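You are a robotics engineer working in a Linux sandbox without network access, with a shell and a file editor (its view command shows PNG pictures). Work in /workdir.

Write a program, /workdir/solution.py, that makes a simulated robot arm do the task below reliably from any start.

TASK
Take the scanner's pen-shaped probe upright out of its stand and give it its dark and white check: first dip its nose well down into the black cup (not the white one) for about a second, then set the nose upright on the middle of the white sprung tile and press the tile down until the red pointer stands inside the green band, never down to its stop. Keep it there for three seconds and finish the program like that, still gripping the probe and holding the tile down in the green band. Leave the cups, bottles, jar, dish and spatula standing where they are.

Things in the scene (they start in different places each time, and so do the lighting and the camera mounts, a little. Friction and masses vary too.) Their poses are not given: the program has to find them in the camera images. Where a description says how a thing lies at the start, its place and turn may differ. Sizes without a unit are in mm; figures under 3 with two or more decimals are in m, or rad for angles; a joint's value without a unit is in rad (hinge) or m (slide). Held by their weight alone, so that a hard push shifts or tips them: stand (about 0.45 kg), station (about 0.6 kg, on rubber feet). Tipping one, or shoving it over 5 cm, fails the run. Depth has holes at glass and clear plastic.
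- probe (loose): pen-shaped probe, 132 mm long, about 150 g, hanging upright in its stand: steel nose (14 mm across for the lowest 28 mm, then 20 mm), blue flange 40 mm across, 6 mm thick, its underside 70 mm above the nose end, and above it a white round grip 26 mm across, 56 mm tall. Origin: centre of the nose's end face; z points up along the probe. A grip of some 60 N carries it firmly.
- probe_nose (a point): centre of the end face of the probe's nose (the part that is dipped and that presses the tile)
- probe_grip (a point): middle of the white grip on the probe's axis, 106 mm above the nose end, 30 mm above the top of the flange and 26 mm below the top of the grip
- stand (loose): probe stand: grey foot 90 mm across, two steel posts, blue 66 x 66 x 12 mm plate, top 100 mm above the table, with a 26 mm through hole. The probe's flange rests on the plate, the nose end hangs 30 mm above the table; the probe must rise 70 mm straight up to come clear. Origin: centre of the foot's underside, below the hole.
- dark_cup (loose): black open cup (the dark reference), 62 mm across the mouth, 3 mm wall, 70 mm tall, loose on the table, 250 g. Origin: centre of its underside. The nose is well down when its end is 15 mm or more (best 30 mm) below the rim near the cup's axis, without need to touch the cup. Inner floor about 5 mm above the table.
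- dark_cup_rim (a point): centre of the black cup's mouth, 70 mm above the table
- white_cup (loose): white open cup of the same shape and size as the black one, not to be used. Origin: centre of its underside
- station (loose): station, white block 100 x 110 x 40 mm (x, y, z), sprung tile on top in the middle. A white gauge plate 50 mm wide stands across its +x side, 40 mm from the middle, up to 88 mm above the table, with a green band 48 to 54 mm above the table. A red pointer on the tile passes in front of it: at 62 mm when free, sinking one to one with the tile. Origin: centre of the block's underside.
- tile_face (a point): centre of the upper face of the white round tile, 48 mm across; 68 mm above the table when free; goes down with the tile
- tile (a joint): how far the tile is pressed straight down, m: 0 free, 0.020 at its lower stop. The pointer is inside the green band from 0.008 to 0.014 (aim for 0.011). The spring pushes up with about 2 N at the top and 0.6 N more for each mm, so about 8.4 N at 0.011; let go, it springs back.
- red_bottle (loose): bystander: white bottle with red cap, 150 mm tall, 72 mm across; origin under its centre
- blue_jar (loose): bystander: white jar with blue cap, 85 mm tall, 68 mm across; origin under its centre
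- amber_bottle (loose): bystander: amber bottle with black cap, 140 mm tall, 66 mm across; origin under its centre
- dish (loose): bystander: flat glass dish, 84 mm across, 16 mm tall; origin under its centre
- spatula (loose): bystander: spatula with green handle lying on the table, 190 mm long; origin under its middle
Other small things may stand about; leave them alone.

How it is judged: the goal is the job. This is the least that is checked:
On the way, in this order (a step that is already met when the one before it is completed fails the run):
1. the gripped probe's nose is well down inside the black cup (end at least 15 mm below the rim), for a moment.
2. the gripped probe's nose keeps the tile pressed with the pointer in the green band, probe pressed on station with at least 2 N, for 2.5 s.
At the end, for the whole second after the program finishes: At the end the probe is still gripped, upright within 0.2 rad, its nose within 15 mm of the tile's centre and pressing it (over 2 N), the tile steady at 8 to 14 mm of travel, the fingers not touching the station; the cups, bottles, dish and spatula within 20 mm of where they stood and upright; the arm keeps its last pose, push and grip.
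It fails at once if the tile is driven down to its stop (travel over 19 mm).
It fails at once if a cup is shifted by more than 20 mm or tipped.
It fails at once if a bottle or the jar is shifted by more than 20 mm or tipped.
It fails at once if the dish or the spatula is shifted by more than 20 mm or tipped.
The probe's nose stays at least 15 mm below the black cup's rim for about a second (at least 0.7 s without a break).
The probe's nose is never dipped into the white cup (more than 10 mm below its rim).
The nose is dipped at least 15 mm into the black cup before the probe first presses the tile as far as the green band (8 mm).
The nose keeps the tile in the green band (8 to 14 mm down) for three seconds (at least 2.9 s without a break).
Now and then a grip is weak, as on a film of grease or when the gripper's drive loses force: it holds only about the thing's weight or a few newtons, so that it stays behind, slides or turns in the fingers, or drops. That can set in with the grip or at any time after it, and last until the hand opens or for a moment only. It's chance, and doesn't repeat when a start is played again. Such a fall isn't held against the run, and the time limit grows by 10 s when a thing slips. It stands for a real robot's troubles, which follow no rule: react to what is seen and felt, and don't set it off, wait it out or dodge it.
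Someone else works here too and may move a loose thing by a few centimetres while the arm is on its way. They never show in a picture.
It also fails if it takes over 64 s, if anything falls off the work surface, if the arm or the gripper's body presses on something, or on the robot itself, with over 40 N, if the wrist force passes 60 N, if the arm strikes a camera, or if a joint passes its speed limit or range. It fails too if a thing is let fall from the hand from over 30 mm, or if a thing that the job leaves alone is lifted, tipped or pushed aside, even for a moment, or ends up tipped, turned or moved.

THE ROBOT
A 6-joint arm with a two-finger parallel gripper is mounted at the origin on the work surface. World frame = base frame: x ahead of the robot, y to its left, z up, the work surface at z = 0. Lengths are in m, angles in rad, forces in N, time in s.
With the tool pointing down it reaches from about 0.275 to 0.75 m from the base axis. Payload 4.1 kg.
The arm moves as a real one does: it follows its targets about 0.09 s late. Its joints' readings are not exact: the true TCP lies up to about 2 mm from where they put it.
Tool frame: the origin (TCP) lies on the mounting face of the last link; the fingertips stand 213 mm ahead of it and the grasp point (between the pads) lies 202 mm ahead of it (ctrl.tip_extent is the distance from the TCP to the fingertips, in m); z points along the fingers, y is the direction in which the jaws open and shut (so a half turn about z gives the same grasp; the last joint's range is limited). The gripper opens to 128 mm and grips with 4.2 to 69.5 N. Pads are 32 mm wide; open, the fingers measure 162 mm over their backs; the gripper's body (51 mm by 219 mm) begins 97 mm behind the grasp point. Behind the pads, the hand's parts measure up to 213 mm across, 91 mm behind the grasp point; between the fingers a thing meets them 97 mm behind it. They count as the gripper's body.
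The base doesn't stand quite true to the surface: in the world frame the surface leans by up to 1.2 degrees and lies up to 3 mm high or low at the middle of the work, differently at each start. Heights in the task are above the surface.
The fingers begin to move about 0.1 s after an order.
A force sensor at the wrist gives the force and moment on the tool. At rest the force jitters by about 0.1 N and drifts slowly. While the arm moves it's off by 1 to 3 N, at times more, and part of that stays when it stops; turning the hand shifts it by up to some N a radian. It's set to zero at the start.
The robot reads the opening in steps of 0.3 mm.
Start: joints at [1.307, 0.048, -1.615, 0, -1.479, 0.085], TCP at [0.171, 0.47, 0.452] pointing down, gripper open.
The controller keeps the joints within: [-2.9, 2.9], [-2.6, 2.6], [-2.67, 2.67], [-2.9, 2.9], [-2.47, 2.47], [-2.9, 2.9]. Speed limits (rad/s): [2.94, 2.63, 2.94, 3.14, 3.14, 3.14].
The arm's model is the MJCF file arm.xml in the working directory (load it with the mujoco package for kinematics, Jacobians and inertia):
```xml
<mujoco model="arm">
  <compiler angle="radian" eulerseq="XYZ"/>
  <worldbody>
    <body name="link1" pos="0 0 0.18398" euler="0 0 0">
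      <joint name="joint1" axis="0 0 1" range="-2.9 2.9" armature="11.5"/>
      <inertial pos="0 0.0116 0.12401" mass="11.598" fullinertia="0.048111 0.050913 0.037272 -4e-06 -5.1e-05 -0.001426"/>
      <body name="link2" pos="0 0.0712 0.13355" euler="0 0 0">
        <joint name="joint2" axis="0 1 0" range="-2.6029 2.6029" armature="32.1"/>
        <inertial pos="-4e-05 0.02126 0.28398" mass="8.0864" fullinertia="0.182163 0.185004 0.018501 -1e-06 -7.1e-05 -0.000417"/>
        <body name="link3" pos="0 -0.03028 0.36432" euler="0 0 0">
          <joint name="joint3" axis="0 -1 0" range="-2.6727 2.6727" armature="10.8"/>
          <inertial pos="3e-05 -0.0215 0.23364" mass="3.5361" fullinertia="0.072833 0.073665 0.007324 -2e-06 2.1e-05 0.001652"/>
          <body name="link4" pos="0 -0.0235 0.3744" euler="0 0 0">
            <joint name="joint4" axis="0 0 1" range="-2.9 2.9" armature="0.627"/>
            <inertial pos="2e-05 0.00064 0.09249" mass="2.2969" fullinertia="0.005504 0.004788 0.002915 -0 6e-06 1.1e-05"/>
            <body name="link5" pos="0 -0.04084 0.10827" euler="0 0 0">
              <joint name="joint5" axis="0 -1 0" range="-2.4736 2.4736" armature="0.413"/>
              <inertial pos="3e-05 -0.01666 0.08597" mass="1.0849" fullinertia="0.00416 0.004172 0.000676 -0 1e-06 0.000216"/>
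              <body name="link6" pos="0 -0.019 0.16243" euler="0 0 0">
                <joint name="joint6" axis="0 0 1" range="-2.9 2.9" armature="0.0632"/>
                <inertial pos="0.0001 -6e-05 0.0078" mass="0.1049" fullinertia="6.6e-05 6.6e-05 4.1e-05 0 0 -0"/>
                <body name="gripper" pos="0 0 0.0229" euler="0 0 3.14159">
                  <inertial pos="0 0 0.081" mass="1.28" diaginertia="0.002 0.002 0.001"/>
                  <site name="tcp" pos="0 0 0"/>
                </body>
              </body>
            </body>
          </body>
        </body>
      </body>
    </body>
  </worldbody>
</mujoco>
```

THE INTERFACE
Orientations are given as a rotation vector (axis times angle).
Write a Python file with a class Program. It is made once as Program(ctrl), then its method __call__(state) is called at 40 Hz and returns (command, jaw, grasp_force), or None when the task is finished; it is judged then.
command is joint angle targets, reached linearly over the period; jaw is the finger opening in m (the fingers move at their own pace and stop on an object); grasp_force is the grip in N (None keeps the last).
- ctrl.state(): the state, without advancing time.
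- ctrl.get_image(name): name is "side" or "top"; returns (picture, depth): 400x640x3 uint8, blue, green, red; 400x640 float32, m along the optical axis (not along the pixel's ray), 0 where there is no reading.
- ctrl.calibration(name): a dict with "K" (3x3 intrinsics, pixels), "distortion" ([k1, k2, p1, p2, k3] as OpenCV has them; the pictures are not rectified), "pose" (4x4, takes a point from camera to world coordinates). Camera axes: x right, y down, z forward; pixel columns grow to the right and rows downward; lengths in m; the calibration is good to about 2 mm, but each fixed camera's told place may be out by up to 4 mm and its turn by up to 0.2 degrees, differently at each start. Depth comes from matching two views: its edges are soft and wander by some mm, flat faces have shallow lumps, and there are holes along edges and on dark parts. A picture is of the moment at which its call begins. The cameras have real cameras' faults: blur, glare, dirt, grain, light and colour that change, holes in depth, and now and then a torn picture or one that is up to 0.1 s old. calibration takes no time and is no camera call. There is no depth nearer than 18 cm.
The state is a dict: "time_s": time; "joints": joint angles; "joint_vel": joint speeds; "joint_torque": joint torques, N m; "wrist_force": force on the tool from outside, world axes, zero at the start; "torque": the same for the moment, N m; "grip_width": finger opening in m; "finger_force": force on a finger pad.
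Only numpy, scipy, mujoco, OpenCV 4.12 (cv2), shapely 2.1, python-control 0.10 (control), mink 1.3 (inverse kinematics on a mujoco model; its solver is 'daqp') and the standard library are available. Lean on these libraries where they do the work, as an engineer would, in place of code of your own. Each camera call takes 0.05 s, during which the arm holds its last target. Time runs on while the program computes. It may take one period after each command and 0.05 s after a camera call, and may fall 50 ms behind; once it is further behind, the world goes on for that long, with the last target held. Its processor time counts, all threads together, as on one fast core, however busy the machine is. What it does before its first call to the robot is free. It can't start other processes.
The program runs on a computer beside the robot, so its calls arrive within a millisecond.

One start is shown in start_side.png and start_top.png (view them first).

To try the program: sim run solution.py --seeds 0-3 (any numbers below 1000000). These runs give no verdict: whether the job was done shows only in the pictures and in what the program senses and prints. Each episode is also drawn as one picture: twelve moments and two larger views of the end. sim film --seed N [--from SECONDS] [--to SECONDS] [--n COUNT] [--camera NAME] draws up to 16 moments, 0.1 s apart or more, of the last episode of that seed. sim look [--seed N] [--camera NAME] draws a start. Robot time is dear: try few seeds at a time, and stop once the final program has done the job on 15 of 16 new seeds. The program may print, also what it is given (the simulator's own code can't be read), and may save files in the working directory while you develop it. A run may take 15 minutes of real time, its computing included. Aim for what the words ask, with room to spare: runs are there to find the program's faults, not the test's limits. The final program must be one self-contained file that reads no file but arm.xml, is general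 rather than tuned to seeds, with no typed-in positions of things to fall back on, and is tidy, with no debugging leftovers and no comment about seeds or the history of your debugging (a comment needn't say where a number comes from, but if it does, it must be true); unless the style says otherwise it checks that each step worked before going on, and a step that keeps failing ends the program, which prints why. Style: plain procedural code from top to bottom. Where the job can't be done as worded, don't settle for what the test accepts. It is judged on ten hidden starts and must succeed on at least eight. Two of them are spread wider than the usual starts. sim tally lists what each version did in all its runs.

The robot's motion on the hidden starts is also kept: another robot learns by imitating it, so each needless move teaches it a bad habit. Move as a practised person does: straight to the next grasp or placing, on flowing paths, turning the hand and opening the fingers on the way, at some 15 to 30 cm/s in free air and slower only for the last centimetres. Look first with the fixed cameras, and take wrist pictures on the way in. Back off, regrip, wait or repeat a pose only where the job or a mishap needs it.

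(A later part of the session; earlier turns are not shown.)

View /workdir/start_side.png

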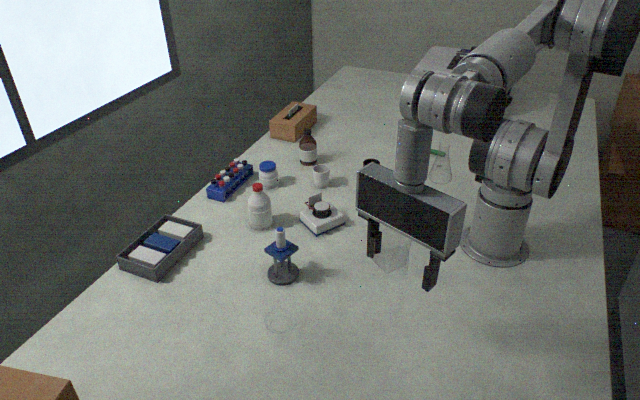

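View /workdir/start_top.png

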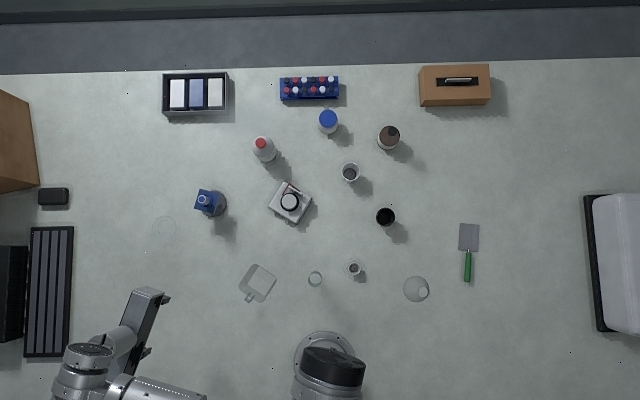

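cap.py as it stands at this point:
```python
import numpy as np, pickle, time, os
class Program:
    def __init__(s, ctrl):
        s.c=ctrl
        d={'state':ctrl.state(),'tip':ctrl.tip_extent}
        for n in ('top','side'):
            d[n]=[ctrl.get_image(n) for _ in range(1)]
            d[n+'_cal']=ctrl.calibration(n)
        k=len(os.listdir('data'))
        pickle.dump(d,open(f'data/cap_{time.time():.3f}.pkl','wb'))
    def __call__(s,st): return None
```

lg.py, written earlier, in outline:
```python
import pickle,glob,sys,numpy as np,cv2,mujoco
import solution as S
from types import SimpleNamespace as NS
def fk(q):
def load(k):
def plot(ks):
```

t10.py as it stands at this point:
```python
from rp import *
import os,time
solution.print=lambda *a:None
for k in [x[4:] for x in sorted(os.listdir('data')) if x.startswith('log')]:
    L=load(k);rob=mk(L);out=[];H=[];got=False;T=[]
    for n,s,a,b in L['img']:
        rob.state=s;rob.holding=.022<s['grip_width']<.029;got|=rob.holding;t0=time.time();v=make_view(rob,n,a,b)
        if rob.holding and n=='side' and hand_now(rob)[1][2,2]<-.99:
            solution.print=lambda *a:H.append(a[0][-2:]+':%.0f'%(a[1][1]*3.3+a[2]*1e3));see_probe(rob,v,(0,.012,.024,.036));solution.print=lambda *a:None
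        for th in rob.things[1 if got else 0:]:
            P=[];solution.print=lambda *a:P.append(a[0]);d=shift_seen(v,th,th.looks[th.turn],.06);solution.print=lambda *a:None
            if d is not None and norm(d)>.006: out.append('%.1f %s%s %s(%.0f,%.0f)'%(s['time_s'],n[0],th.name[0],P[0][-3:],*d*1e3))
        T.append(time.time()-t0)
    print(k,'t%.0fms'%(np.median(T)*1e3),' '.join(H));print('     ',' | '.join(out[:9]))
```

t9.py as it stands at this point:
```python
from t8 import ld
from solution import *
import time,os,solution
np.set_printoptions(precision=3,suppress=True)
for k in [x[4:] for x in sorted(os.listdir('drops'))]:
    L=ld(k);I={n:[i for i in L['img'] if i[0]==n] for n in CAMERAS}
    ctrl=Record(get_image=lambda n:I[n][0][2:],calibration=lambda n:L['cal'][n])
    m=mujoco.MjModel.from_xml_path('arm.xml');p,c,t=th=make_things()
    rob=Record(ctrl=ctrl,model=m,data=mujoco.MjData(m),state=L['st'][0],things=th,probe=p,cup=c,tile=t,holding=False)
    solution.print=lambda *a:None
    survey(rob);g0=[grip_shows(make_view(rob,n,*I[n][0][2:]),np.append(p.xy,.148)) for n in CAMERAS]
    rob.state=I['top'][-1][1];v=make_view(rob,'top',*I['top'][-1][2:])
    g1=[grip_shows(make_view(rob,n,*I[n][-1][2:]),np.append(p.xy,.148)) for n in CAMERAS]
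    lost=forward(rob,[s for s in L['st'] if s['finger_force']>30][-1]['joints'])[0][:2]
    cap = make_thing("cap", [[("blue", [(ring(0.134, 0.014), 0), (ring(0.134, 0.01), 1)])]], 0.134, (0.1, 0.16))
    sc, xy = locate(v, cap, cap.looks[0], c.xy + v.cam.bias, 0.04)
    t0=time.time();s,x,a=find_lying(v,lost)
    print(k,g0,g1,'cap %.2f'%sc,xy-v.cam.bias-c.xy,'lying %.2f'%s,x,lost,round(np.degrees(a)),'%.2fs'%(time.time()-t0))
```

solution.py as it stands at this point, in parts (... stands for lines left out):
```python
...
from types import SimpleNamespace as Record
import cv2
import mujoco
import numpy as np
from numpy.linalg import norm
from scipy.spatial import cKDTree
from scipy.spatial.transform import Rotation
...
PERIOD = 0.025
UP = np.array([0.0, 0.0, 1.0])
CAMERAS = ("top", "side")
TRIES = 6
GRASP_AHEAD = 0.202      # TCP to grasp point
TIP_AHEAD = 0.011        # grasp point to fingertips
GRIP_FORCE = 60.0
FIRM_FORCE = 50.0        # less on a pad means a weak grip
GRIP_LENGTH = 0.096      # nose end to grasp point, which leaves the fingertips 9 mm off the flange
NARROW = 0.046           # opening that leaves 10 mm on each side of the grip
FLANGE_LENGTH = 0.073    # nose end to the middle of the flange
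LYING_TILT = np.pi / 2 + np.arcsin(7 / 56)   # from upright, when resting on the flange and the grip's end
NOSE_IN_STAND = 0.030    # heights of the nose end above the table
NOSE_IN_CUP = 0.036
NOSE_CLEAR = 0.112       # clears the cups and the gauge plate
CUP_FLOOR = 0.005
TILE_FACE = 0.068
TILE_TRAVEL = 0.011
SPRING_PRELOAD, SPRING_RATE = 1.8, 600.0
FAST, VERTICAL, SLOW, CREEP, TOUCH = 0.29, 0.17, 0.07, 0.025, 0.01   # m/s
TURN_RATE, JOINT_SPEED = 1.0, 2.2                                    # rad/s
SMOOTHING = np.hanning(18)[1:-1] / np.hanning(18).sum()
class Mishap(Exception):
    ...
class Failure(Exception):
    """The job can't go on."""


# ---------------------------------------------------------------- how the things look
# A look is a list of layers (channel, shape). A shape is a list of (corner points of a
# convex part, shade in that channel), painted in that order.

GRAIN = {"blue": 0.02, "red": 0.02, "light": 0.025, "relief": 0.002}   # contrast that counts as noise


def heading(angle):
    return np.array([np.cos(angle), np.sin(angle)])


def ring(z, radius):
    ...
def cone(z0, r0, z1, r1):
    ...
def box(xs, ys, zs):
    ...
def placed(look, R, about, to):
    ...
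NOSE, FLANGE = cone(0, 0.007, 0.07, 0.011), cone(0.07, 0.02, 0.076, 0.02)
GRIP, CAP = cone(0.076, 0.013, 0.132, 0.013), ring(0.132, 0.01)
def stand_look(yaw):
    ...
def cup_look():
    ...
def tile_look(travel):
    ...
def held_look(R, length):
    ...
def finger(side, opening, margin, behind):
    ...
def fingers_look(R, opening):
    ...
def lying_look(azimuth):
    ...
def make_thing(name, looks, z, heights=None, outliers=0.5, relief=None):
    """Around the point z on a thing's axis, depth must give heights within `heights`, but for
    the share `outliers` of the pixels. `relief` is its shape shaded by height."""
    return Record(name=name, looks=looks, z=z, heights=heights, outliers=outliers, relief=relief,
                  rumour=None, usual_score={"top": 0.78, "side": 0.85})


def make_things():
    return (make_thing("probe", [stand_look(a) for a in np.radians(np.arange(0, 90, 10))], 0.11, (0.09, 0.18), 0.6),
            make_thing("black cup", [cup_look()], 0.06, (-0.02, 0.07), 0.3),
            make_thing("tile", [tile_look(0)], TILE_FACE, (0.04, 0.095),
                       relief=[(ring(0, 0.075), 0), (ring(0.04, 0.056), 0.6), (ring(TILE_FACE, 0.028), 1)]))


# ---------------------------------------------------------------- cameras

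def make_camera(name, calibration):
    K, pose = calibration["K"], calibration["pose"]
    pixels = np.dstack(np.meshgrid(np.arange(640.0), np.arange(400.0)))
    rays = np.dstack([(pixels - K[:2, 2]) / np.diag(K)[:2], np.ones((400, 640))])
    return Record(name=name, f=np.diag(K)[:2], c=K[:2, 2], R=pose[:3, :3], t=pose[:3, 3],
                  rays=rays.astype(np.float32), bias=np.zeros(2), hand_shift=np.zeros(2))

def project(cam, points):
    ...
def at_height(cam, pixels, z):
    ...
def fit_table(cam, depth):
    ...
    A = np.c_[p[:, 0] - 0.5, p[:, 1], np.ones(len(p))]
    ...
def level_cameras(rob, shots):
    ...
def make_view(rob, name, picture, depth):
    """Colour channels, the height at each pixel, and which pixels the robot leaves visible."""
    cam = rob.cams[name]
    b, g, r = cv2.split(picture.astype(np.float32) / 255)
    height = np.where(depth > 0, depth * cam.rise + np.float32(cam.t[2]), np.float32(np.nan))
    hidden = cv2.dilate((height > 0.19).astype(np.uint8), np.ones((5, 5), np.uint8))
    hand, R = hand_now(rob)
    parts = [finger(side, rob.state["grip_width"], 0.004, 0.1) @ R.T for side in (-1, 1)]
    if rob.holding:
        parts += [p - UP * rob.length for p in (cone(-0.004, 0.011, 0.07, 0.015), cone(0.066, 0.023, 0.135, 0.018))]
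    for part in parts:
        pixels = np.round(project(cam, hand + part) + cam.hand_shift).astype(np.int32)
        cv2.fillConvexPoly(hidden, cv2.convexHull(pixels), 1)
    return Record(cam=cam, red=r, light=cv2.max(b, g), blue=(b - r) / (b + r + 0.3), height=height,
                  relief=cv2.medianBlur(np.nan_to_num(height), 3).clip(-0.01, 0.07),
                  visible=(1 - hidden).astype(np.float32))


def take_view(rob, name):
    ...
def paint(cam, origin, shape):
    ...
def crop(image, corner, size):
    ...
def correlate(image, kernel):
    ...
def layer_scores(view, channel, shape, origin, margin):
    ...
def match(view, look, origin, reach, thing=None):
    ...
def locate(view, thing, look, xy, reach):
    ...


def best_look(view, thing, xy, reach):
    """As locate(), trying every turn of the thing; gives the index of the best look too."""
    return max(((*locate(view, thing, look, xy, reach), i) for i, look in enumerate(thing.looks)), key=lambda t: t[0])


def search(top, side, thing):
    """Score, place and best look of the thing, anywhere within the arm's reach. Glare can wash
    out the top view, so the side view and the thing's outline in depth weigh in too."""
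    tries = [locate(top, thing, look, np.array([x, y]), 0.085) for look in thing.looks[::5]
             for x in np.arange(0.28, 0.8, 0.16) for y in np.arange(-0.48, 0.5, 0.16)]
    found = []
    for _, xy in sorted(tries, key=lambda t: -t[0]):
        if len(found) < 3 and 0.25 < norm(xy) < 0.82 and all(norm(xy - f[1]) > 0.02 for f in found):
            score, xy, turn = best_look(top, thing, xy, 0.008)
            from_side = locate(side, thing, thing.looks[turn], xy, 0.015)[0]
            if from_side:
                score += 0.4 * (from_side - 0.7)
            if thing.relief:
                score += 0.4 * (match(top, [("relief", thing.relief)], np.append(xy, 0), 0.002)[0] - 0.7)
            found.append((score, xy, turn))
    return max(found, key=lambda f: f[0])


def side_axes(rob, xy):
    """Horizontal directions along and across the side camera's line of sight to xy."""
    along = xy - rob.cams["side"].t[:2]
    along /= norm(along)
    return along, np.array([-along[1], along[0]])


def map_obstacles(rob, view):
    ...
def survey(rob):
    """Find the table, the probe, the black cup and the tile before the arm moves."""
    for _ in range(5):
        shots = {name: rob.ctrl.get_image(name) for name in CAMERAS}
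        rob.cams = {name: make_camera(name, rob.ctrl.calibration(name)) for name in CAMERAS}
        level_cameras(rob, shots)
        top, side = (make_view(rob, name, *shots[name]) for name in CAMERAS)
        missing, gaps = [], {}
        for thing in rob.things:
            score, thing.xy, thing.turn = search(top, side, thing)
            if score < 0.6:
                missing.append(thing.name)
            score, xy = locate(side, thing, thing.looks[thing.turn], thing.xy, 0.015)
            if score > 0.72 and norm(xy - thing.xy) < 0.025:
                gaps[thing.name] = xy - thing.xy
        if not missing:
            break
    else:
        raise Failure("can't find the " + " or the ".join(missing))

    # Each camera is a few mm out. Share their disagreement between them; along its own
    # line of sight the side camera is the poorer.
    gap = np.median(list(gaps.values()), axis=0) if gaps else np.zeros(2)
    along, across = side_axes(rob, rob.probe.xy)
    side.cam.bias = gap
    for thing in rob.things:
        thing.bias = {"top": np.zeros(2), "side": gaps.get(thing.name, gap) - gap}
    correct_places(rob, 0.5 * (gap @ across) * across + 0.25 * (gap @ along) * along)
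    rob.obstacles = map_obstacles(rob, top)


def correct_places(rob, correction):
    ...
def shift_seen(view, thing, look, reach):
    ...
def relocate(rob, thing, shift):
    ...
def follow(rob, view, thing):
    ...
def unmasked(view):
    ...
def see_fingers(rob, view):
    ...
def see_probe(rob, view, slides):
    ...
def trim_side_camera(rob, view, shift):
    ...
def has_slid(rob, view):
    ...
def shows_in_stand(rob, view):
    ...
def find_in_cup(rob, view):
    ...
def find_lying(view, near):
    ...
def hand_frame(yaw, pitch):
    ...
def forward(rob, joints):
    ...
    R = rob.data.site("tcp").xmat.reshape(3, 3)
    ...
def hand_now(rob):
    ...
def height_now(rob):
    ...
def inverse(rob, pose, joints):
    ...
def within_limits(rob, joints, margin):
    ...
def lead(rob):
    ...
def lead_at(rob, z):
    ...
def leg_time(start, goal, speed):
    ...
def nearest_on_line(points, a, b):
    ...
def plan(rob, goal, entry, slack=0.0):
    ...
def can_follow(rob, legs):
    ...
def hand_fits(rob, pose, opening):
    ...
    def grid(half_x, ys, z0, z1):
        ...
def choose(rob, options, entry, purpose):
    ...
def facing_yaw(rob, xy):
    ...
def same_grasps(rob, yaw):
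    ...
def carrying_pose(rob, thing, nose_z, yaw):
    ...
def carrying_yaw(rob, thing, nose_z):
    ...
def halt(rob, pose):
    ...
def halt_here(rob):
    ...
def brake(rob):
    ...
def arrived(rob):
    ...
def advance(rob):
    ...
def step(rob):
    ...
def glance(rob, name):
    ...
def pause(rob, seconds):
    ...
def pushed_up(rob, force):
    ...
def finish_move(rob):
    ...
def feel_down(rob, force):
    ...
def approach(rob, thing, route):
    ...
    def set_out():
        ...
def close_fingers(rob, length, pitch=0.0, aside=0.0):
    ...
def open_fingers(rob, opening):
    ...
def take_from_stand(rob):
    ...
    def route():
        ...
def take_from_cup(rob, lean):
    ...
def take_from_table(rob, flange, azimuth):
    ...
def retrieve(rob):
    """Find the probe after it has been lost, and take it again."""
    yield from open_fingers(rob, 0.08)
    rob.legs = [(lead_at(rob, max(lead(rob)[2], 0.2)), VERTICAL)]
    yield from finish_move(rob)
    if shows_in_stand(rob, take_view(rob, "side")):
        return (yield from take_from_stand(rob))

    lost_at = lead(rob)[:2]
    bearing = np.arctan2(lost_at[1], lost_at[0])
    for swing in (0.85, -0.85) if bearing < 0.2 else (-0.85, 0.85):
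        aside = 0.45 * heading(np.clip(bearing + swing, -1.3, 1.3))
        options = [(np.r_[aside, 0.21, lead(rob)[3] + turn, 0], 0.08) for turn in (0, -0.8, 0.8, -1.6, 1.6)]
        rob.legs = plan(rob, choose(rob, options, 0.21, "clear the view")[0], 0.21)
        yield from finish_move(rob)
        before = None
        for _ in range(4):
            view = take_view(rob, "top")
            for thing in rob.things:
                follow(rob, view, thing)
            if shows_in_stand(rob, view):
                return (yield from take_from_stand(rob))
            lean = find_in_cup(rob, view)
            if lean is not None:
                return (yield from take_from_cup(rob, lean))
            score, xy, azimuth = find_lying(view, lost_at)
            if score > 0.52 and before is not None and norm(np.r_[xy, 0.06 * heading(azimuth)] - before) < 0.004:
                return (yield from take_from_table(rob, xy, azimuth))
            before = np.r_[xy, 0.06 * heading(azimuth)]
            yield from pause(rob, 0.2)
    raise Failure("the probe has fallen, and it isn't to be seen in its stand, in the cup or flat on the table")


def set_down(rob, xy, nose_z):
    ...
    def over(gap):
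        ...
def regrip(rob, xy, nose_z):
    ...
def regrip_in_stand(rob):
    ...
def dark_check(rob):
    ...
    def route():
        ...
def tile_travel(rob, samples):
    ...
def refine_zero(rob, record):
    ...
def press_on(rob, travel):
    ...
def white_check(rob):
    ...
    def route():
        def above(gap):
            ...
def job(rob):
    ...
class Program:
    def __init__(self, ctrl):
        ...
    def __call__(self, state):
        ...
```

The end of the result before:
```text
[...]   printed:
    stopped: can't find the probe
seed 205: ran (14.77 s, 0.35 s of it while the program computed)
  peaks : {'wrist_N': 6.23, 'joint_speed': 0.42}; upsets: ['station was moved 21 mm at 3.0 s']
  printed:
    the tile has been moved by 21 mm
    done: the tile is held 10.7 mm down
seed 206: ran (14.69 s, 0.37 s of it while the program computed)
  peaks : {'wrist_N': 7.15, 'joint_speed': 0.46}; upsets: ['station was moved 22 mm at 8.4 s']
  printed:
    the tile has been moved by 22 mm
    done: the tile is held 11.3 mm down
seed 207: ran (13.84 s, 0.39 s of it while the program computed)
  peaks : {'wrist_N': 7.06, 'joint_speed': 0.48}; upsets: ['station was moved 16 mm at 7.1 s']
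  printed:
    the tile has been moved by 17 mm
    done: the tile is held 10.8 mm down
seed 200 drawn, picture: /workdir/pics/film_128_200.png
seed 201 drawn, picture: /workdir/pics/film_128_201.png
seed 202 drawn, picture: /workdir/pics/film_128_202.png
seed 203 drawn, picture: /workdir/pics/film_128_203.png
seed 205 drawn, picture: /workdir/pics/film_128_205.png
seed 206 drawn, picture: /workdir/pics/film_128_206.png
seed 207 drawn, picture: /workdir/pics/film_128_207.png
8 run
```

```bash
cd /workdir; sim run cap.py --seeds 204 | head -1; cat > t13.py <<'E'
from lg import *
from solution import *
d=pickle.load(open(sorted(glob.glob('data/cap*'))[-1],'rb'))
p,c,t=th=make_things()
rob=Record(model=m,data=mujoco.MjData(m),state=d['state'],things=th,probe=p,cup=c,tile=t,holding=False,cams={n:make_camera(n,d[n+'_cal']) for n in CAMERAS})
level_cameras(rob,{n:d[n][0] for n in CAMERAS});top,side=(make_view(rob,n,*d[n][0]) for n in CAMERAS)
for x in th:print(search(top,side,x))
sl=np.s_[60:340,120:520];C=lambda a:cv2.applyColorMap(np.uint8(np.nan_to_num(a).clip(0,1)*255),cv2.COLORMAP_TURBO)
cv2.imwrite('pics/z.png',cv2.resize(np.vstack([np.hstack([d['top'][0][0][sl],d['side'][0][0][sl]]),np.hstack([C(top.height/.18+.1)[sl],C(top.blue*2+.4)[sl]])]),None,fx=2,fy=2))
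E
python t13.py
```

View /workdir/pics/z.png

```text
seed 204: ran (1.4 s)
(0.5777184081077575, array([0.56193607, 0.22405777]), 4)
(0.8638244271278381, array([ 0.41677489, -0.27400023]), 0)
(0.8985570693016053, array([ 5.26701476e-01, -3.92752808e-04]), 0)
```

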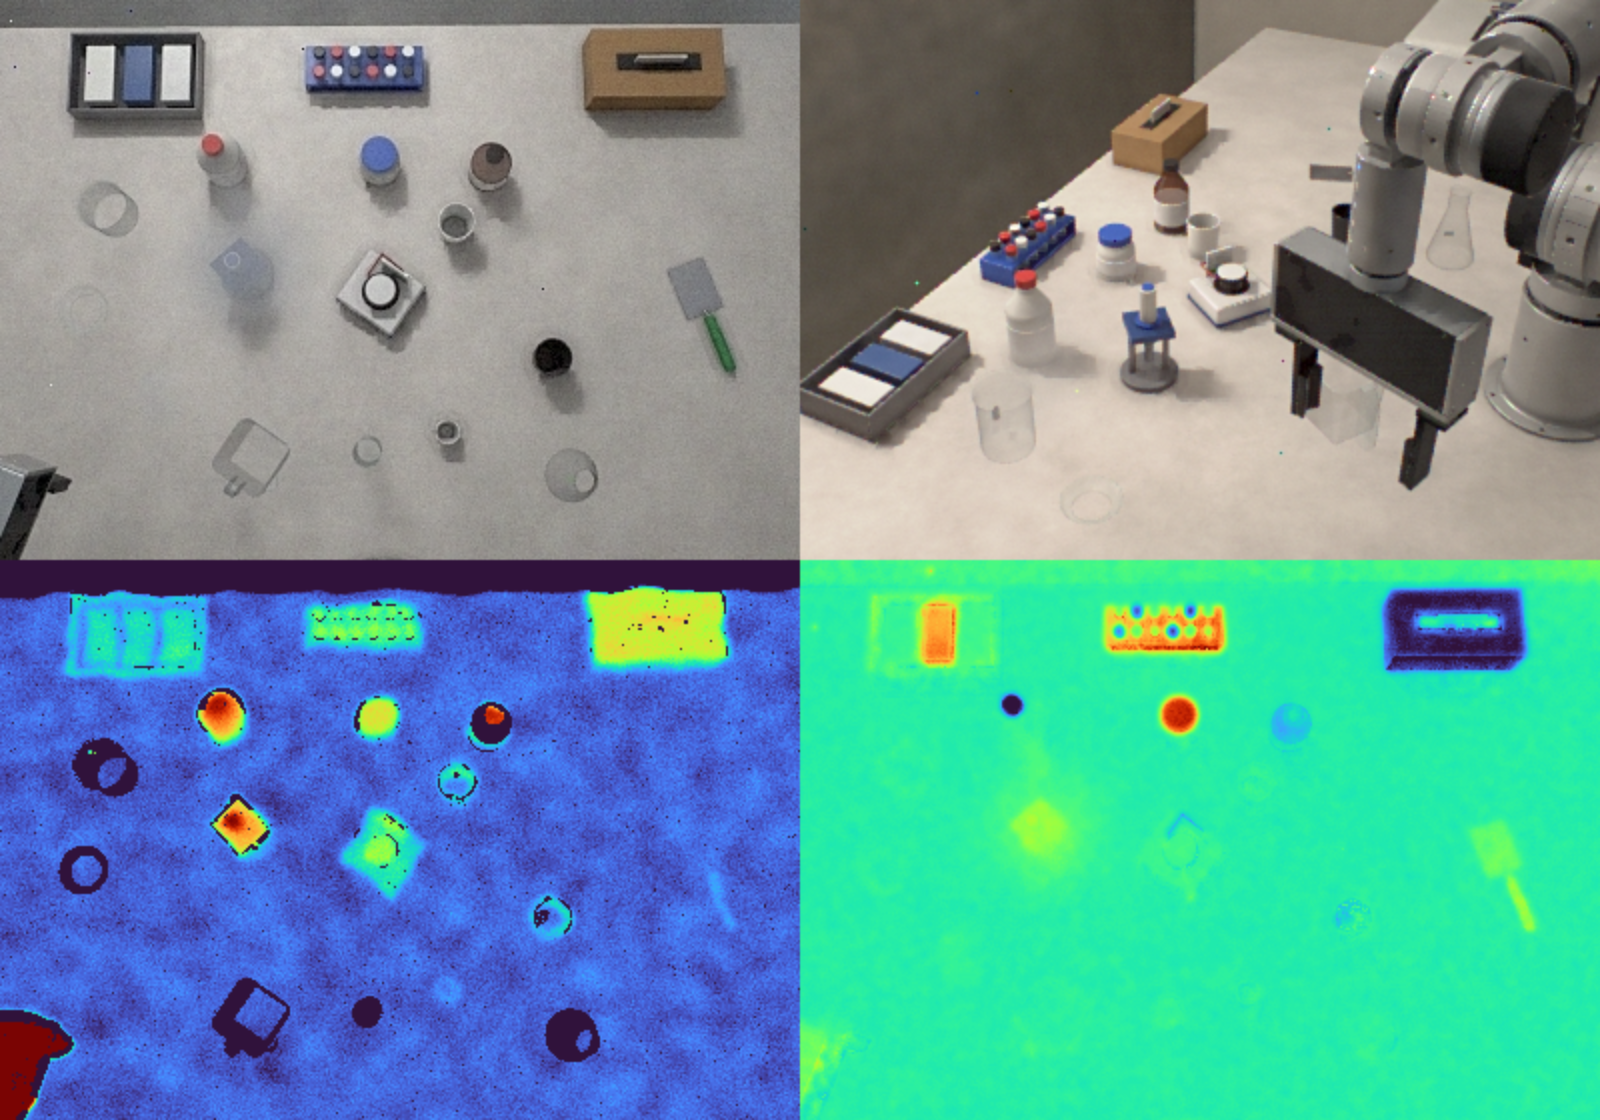

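```bash
cd /workdir; cat > t14.py <<'E'
from lg import *
from solution import *
import solution,copy
from multiprocessing import Pool
np.set_printoptions(precision=2,suppress=True,linewidth=200)
def run(d):
    ctrl=Record(get_image=lambda n:d[n][0],calibration=lambda n:d[n+'_cal'])
    p,c,t=th=make_things();sc={}
    def spy(top,side,thing):
        r=S0(top,side,thing);sc[thing.name]=r[0];return r
    solution.search=spy
    rob=Record(ctrl=ctrl,model=m,data=mujoco.MjData(m),state=d['state'],things=th,probe=p,cup=c,tile=t,holding=False)
    try: survey(rob);ok=True
    except Failure: ok=False
    return rob,ok,sc
S0=solution.search
def one(f):
    d=pickle.load(open(f,'rb'));rob,ok,sc=run(d);rng=np.random.default_rng(len(open(f,'rb').read(9999).split(b'A')));out=[]
    for i,x in enumerate(rob.things):
        u,v=project(rob.cams['top'],np.append(x.xy,.07))+rng.normal(0,5,2);Y,X=np.mgrid[:400,:640]
        a=(.85*np.exp(-(((X-u)**2+(Y-v)**2)/2/30**2)**1.5))[...,None];im=d['top'][0][0].astype(np.float32)
        veil=cv2.GaussianBlur(im,(0,0),14)*.8+.2*np.median(im,(0,1))
        e=dict(d);e['top']=[(np.clip(im*(1-a)+a*(veil+rng.normal(0,3,(400,640,1))),0,255).astype(np.uint8),d['top'][0][1])]
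        r2,ok2,s2=run(e);out.append([sc[x.name],ok,s2[x.name],ok2,1e3*norm(r2.things[i].xy+r2.cams['top'].bias-x.xy-rob.cams['top'].bias)])
    return out
A=np.array(Pool(4).map(one,sorted(glob.glob('data/cap*'))))
for i,n in enumerate(('probe','cup','tile')):
    a=A[:,i];print(n,'clean',np.sort(a[:,0])[:4],int((a[:,1]==0).sum()),'| smudged',np.percentile(a[:,2],[0,10,50]),'gave up',int((a[:,3]==0).sum()),'err',np.percentile(a[:,4],[50,90]),'wrong',a[a[:,4]>6][:,[2,3,4]].tolist().__len__(),a[a[:,4]>6][:8,[2,3,4]].ravel())
E
python t14.py
```

```text
probe clean [0.58 0.84 0.85 0.85] 1 | smudged [0.07 0.47 0.55] gave up 48 err [0.62 1.24] wrong 4 [  0.55   0.   284.8    0.51   0.   245.51   0.49   0.   304.18   0.07   0.   151.9 ]
cup clean [0.76 0.82 0.82 0.82] 1 | smudged [0.35 0.61 0.76] gave up 7 err [0.63 1.61] wrong 5 [  0.35   0.   457.58   0.6    0.   443.54   0.41   0.   243.47   0.43   0.   207.73   0.58   0.   271.9 ]
tile clean [0.74 0.82 0.82 0.83] 1 | smudged [0.51 0.62 0.73] gave up 6 err [0.14 0.3 ] wrong 0 []
```

```bash
cd /workdir; python - <<'E'
s=open('solution.py').read()
def R(a,b):
    global s
    assert s.count(a)==1,(a,s.count(a)); s=s.replace(a,b)
a=s.index("def make_things"); b=s.index("# ---------------------------------------------------------------- cameras")
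s=s[:a]+'''def make_things():
    stand_looks = [stand_look(a) for a in np.radians(np.arange(0, 90, 10))]
    stand_relief = [(ring(0.1, 0.06), 0), (ring(0.1, 0.034), 0.65), (GRIP + UP * NOSE_IN_STAND, 1)]
    cup_relief = [(ring(0.05, 0.045), 0), (ring(0.05, 0.03), 1), (ring(0.04, 0.017), 0.3)]
    tile_relief = [(ring(0, 0.075), 0), (ring(0.04, 0.056), 0.6), (ring(TILE_FACE, 0.028), 1)]
    return (make_thing("probe", stand_looks, 0.11, (0.09, 0.18), 0.6, stand_relief),
            make_thing("black cup", [cup_look()], 0.06, (-0.02, 0.07), 0.3, cup_relief),
            make_thing("tile", [tile_look(0)], TILE_FACE, (0.04, 0.095), 0.5, tile_relief))


'''+s[b:]
a=s.index("def search("); b=s.index("def side_axes")
s=s[:a]+'''def search(top, side, thing):
    """Score, place and best look of the thing, anywhere within the arm's reach. Glare or a smudge
    can wash out the top picture, so the thing's outline in depth and the side view weigh in too."""
    relief = [("relief", thing.relief)]
    tries = [locate(top, thing, thing.looks[0] + relief, np.array([x, y]), 0.085)
             for x in np.arange(0.28, 0.8, 0.16) for y in np.arange(-0.48, 0.5, 0.16)]
    found = []
    for _, xy in sorted(tries, key=lambda t: -t[0]):
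        if len(found) < 3 and 0.25 < norm(xy) < 0.82 and all(norm(xy - f[1]) > 0.02 for f in found):
            from_top, xy, turn = best_look(top, thing, xy, 0.004)
            from_depth = match(top, relief, np.append(xy, 0), 0.002)[0]
            from_side = locate(side, thing, thing.looks[turn], xy, 0.015)[0] or 0.7
            found.append((0.5 * from_top + 0.2 * from_depth + 0.3 * from_side, xy, turn, from_top, from_depth, from_side))
    thing.found = found
    return max(found, key=lambda f: f[0])[:3]


'''+s[b:]
R(".clip(-0.01, 0.07)",".clip(-0.01, 0.17)")
R('"blue": 0.02, "red": 0.02, "light": 0.025','"blue": 0.012, "red": 0.02, "light": 0.015')
open('solution.py','w').write(s)
s=open('t14.py').read()
s=s.replace("out.append([sc[x.name],ok,s2[x.name],ok2,","F=lambda y:([f for f in y.found if norm(f[1]-x.xy)<.015]+[(0,)*6])[0][3:]+max([f for f in y.found if norm(f[1]-x.xy)>.03]+[(0,)*6],key=lambda f:f[0])[3:];out.append([*F(x),*F(r2.things[i]),sc[x.name],ok,s2[x.name],ok2,")
s=s.replace("    a=A[:,i];","    for j,nm in enumerate(('true','false','true smudged','false smudged')): B=A[:,i,3*j:3*j+3];print('  ',nm,*np.percentile(B,[0,10,50,90,100],axis=0).T,np.percentile(B@[.5,.2,.3],[0,100]))\n    a=A[:,i,12:];")
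open('t14.py','w').write(s)
E
python t14.py
```

```text
   true [0.65 0.85 0.9  0.92 0.92] [0.79 0.83 0.87 0.9  0.91] [0.7  0.77 0.88 0.91 0.92] [0.77 0.91]
   false [-0.04 -0.    0.2   0.56  0.58] [0.1  0.32 0.56 0.83 0.9 ] [0.16 0.21 0.58 0.7  0.7 ] [0.2  0.67]
   true smudged [0.25 0.55 0.65 0.7  0.75] [0.79 0.83 0.87 0.9  0.91] [0.7  0.77 0.88 0.91 0.92] [0.57 0.82]
   false smudged [-0.09 -0.02  0.2   0.55  0.57] [0.1  0.33 0.56 0.84 0.9 ] [0.16 0.24 0.58 0.7  0.7 ] [0.2  0.66]
probe clean [0.77 0.83 0.83 0.84] 0 | smudged [0.57 0.71 0.76] gave up 1 err [0.59 1.16] wrong 0 []
   true [0.76 0.83 0.87 0.9  0.92] [0.29 0.36 0.55 0.69 0.77] [0.55 0.72 0.86 0.89 0.91] [0.71 0.86]
   false [0.35 0.45 0.54 0.59 0.62] [0.1  0.27 0.5  0.69 0.8 ] [0.13 0.44 0.7  0.7  0.78] [0.33 0.68]
   true smudged [0.4  0.67 0.77 0.81 0.87] [0.27 0.36 0.56 0.69 0.78] [0.56 0.72 0.86 0.89 0.91] [0.6  0.83]
   false smudged [0.35 0.45 0.54 0.59 0.61] [0.09 0.27 0.5  0.69 0.8 ] [0.13 0.45 0.7  0.7  0.78] [0.33 0.68]
cup clean [0.71 0.72 0.74 0.74] 0 | smudged [0.6  0.68 0.74] gave up 0 err [0.79 1.3 ] wrong 0 []
   true [0.69 0.78 0.82 0.85 0.87] [0.79 0.81 0.85 0.87 0.89] [0.7  0.7  0.9  0.93 0.94] [0.72 0.88]
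   false [0.33 0.35 0.42 0.56 0.64] [0.55 0.67 0.73 0.75 0.77] [0.06 0.4  0.55 0.74 0.83] [0.37 0.69]
   true smudged [0.48 0.59 0.68 0.74 0.78] [0.79 0.81 0.84 0.87 0.89] [0.7  0.7  0.89 0.93 0.94] [0.64 0.84]
   false smudged [0.32 0.35 0.42 0.55 0.64] [0.55 0.67 0.73 0.75 0.77] [0.06 0.4  0.55 0.74 0.83] [0.37 0.69]
tile clean [0.72 0.76 0.76 0.77] 0 | smudged [0.64 0.71 0.77] gave up 0 err [0.14 0.3 ] wrong 0 []
```

```bash
cd /workdir; python - <<'E'
s=open('solution.py').read()
def R(a,b):
    global s
    assert s.count(a)==1,(a,s.count(a)); s=s.replace(a,b)
R(", xy, turn, from_top, from_depth, from_side))\n    thing.found = found\n    return max(found, key=lambda f: f[0])[:3]",", xy, turn))\n    return max(found, key=lambda f: f[0])")
R("xy, 0.015)[0] or 0.7\n","xy, 0.015)[0] or 0.7   # 0 if the arm hides it\n")
R("if score < 0.6:\n","if score < 0.55:\n")
R("""                gaps[thing.name] = xy - thing.xy
""","""                gaps[thing.name], thing.usual_score["side"] = xy - thing.xy, score
""")
open('solution.py','w').write(s)
s=open('t10.py').read()
a=s.index("        if rob.holding and n=="); b=s.index("        T.append")
s=s[:a]+'''        if rob.holding and n=='side' and hand_now(rob)[1][2,2]<-.99:
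            q=see_probe(rob,v,(0,.012,.024,.036));H.append('--' if q is None else '%.0f'%(q[1]*3.3))
        for th in rob.things[1 if got else 0:]:
            x0=th.xy
            if follow(rob,v,th): out.append('%.1f %s%s (%.0f,%.0f)'%(s['time_s'],n[0],th.name[0],*(th.xy-x0)*1e3))
'''+s[b:]
open('t10.py','w').write(s)
s=open('t9.py').read()
s=s.replace("grip_shows(make_view(rob,n,*I[n][0][2:]),np.append(p.xy,.148))","int(shows_in_stand(rob,make_view(rob,n,*I[n][0][2:])))").replace("grip_shows(make_view(rob,n,*I[n][-1][2:]),np.append(p.xy,.148))","int(shows_in_stand(rob,make_view(rob,n,*I[n][-1][2:])))")
open('t9.py','w').write(s)
E
python t10.py; python t9.py; awk 'length>120{print FNR}' solution.py
```

```text
01036 t18ms 3 18 35 3 3 2 1 -3 1 0 0 1 1 1 1 1 1 0 -1 0 0
      
06546 t7ms 1 2 -0 1 --
      
08236 t7ms 2 2 1 2 27 -2
      2.1 st (-13,22)
08415 t18ms 7 7 6 7 8 23 33 12 15 12 13 12 12 12 12 12 12 12 12 12 11 11 11 11
      13.7 st (-18,-11)
09326 t12ms 0 1 0 1 -0 -1 -2 -0 -1 -0 0 -0 1 1 0 -0 0 0 0 -0 0 0
      
26239 t18ms 1 4 14 12 13 13 -1 -1 -1 -1 1 0 0 0 0 0 0 -0 8 -1 -1 -2 -2 -1 -1 -1
      
29607 t18ms 1 0 -0 0 -6 -1 -1 -1 0 -1 -1 -1 -1 -1 -1 -1 -1 -1 -0 -1 -1
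      9.4 st (9,13) | 11.1 st (-3,6)
30650 t18ms 1 4 3 2 3 3 3 3 3 3 3 3 3 2 2 2 2 3 2 3 2 2
      7.7 st (-18,-27)
44571 t9ms 3 2 1 1 1
      8.1 tb (5,-6)
47459 t18ms 3 3 2 1 1 2 2 0 2 2 2 2 0 1 1 1 2 1 0 1 1 0
      
58430 t18ms -2 -2 -1 -0 -1 -0 -1 -1 -1 -2 -2 -1 -0 -1 -1 -2 -2 -3 -2 -2 -3 -3
      
61778 t7ms 3 1 1 55
      
78805 t6ms -6 -6 -7 -7 -6 2
      
86621 t18ms 1 -0 -1 -2 -1 -1 0 -1 -1 0 1 -0 -0 -1 5 -0 -1 -1 -0 -1 -1
      
87395 t16ms 3 3 3 3 3 3 3 3 4 4 3 3 3 2 -0 4 4
      4.2 st (12,9) | 5.2 st (-13,-8)
99667 t18ms 3 6 4 1 -3 2 2 2 2 2 8 -- 3 -- 2 2 2 2 2
      
01036 [1, 0] [0, 0] cap 0.00 [0. 0.] lying 0.73 [0.315 0.059] [0.486 0.141] 99 0.40s
06546 [1, 1] [0, 0] cap -0.00 [0. 0.] lying 0.66 [0.667 0.01 ] [ 0.663 -0.07 ] 99 0.38s
08236 [1, 1] [0, 0] cap 0.00 [0. 0.] lying 0.69 [ 0.561 -0.052] [ 0.575 -0.07 ] 110 0.44s
08415 [1, 1] [0, 0] cap 0.00 [0. 0.] lying 0.42 [ 0.727 -0.224] [ 0.456 -0.051] 208 0.41s
09326 [1, 1] [0, 0] cap -0.00 [0. 0.] lying 0.77 [0.414 0.223] [0.53  0.107] 75 0.43s
26239 [1, 1] [0, 0] cap 0.86 [0.003 0.004] lying 0.42 [0.533 0.233] [0.533 0.228] 40 0.41s
29607 [1, 1] [0, 0] cap 0.00 [0. 0.] lying 0.63 [0.485 0.184] [0.597 0.117] 168 0.40s
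44571 [1, 1] [0, 0] cap 0.40 [-0.002  0.018] lying 0.68 [0.573 0.046] [0.59  0.026] 136 0.42s
61778 [1, 1] [0, 0] cap 0.00 [0. 0.] lying 0.49 [0.409 0.243] [0.46  0.205] 123 0.42s
78805 [1, 1] [0, 0] cap 0.00 [0. 0.] lying 0.79 [ 0.464 -0.018] [0.44  0.114] 277 0.38s
```

```bash
cd /workdir; sed -i 's/if score > 0.52 and before/if score > 0.56 and before/' solution.py; sim run solution.py --seeds 204,300-307 | sed 's/(forces smoothed.*limit)//' | grep -v printed:
```

```text
seed 204: ran (14.85 s, 0.5 s of it while the program computed)
  peaks : {'wrist_N': 6.61, 'joint_speed': 0.45}
    done: the tile is held 10.9 mm down
seed 300: ran (13.2 s, 0.47 s of it while the program computed)
  peaks : {'wrist_N': 7.09, 'joint_speed': 0.52}; upsets: ['station was moved 15 mm at 6.8 s']
    the tile has been moved by 16 mm
    done: the tile is held 10.7 mm down
seed 301: ran (13.66 s, 0.51 s of it while the program computed)
  peaks : {'wrist_N': 7.16, 'joint_speed': 0.45}; upsets: ['station was moved 23 mm at 4.6 s']
    the tile has been moved by 23 mm
    done: the tile is held 11.2 mm down
seed 302: ran (16.07 s, 0.5 s of it while the program computed)
  peaks : {'wrist_N': 6.85, 'joint_speed': 0.41}; upsets: ['station was moved 35 mm at 9.1 s']
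    the tile has been moved by 34 mm
    done: the tile is held 11.5 mm down
seed 303: ran (14.38 s, 0.48 s of it while the program computed)
  peaks : {'wrist_N': 6.84, 'joint_speed': 0.46}
    done: the tile is held 11.0 mm down
seed 304: ran (16.57 s, 0.52 s of it while the program computed)
  peaks : {'wrist_N': 6.97, 'joint_speed': 0.41}
    done: the tile is held 10.9 mm down
seed 305: ran (16.1 s, 0.5 s of it while the program computed)
  peaks : {'wrist_N': 6.66, 'joint_speed': 0.42}; upsets: ['station was moved 32 mm at 9.5 s']
    the tile has been moved by 32 mm
    done: the tile is held 10.2 mm down
seed 306: ran (13.19 s, 0.52 s of it while the program computed)
  peaks : {'wrist_N': 7.01, 'joint_speed': 0.45}; upsets: ['station was moved 31 mm at 2.2 s']
    the tile has been moved by 30 mm
    done: the tile is held 10.9 mm down
seed 307: ran (16.13 s, 0.48 s of it while the program computed)
  peaks : {'wrist_N': 7.17, 'joint_speed': 0.45}
    done: the tile is held 11.1 mm down
seed 204 drawn, picture: /workdir/pics/film_138_204.png
seed 300 drawn, picture: /workdir/pics/film_138_300.png
seed 301 drawn, picture: /workdir/pics/film_138_301.png
seed 302 drawn, picture: /workdir/pics/film_138_302.png
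seed 303 drawn, picture: /workdir/pics/film_138_303.png
seed 304 drawn, picture: /workdir/pics/film_138_304.png
seed 305 drawn, picture: /workdir/pics/film_138_305.png
seed 306 drawn, picture: /workdir/pics/film_138_306.png
seed 307 drawn, picture: /workdir/pics/film_138_307.png
9 run
```

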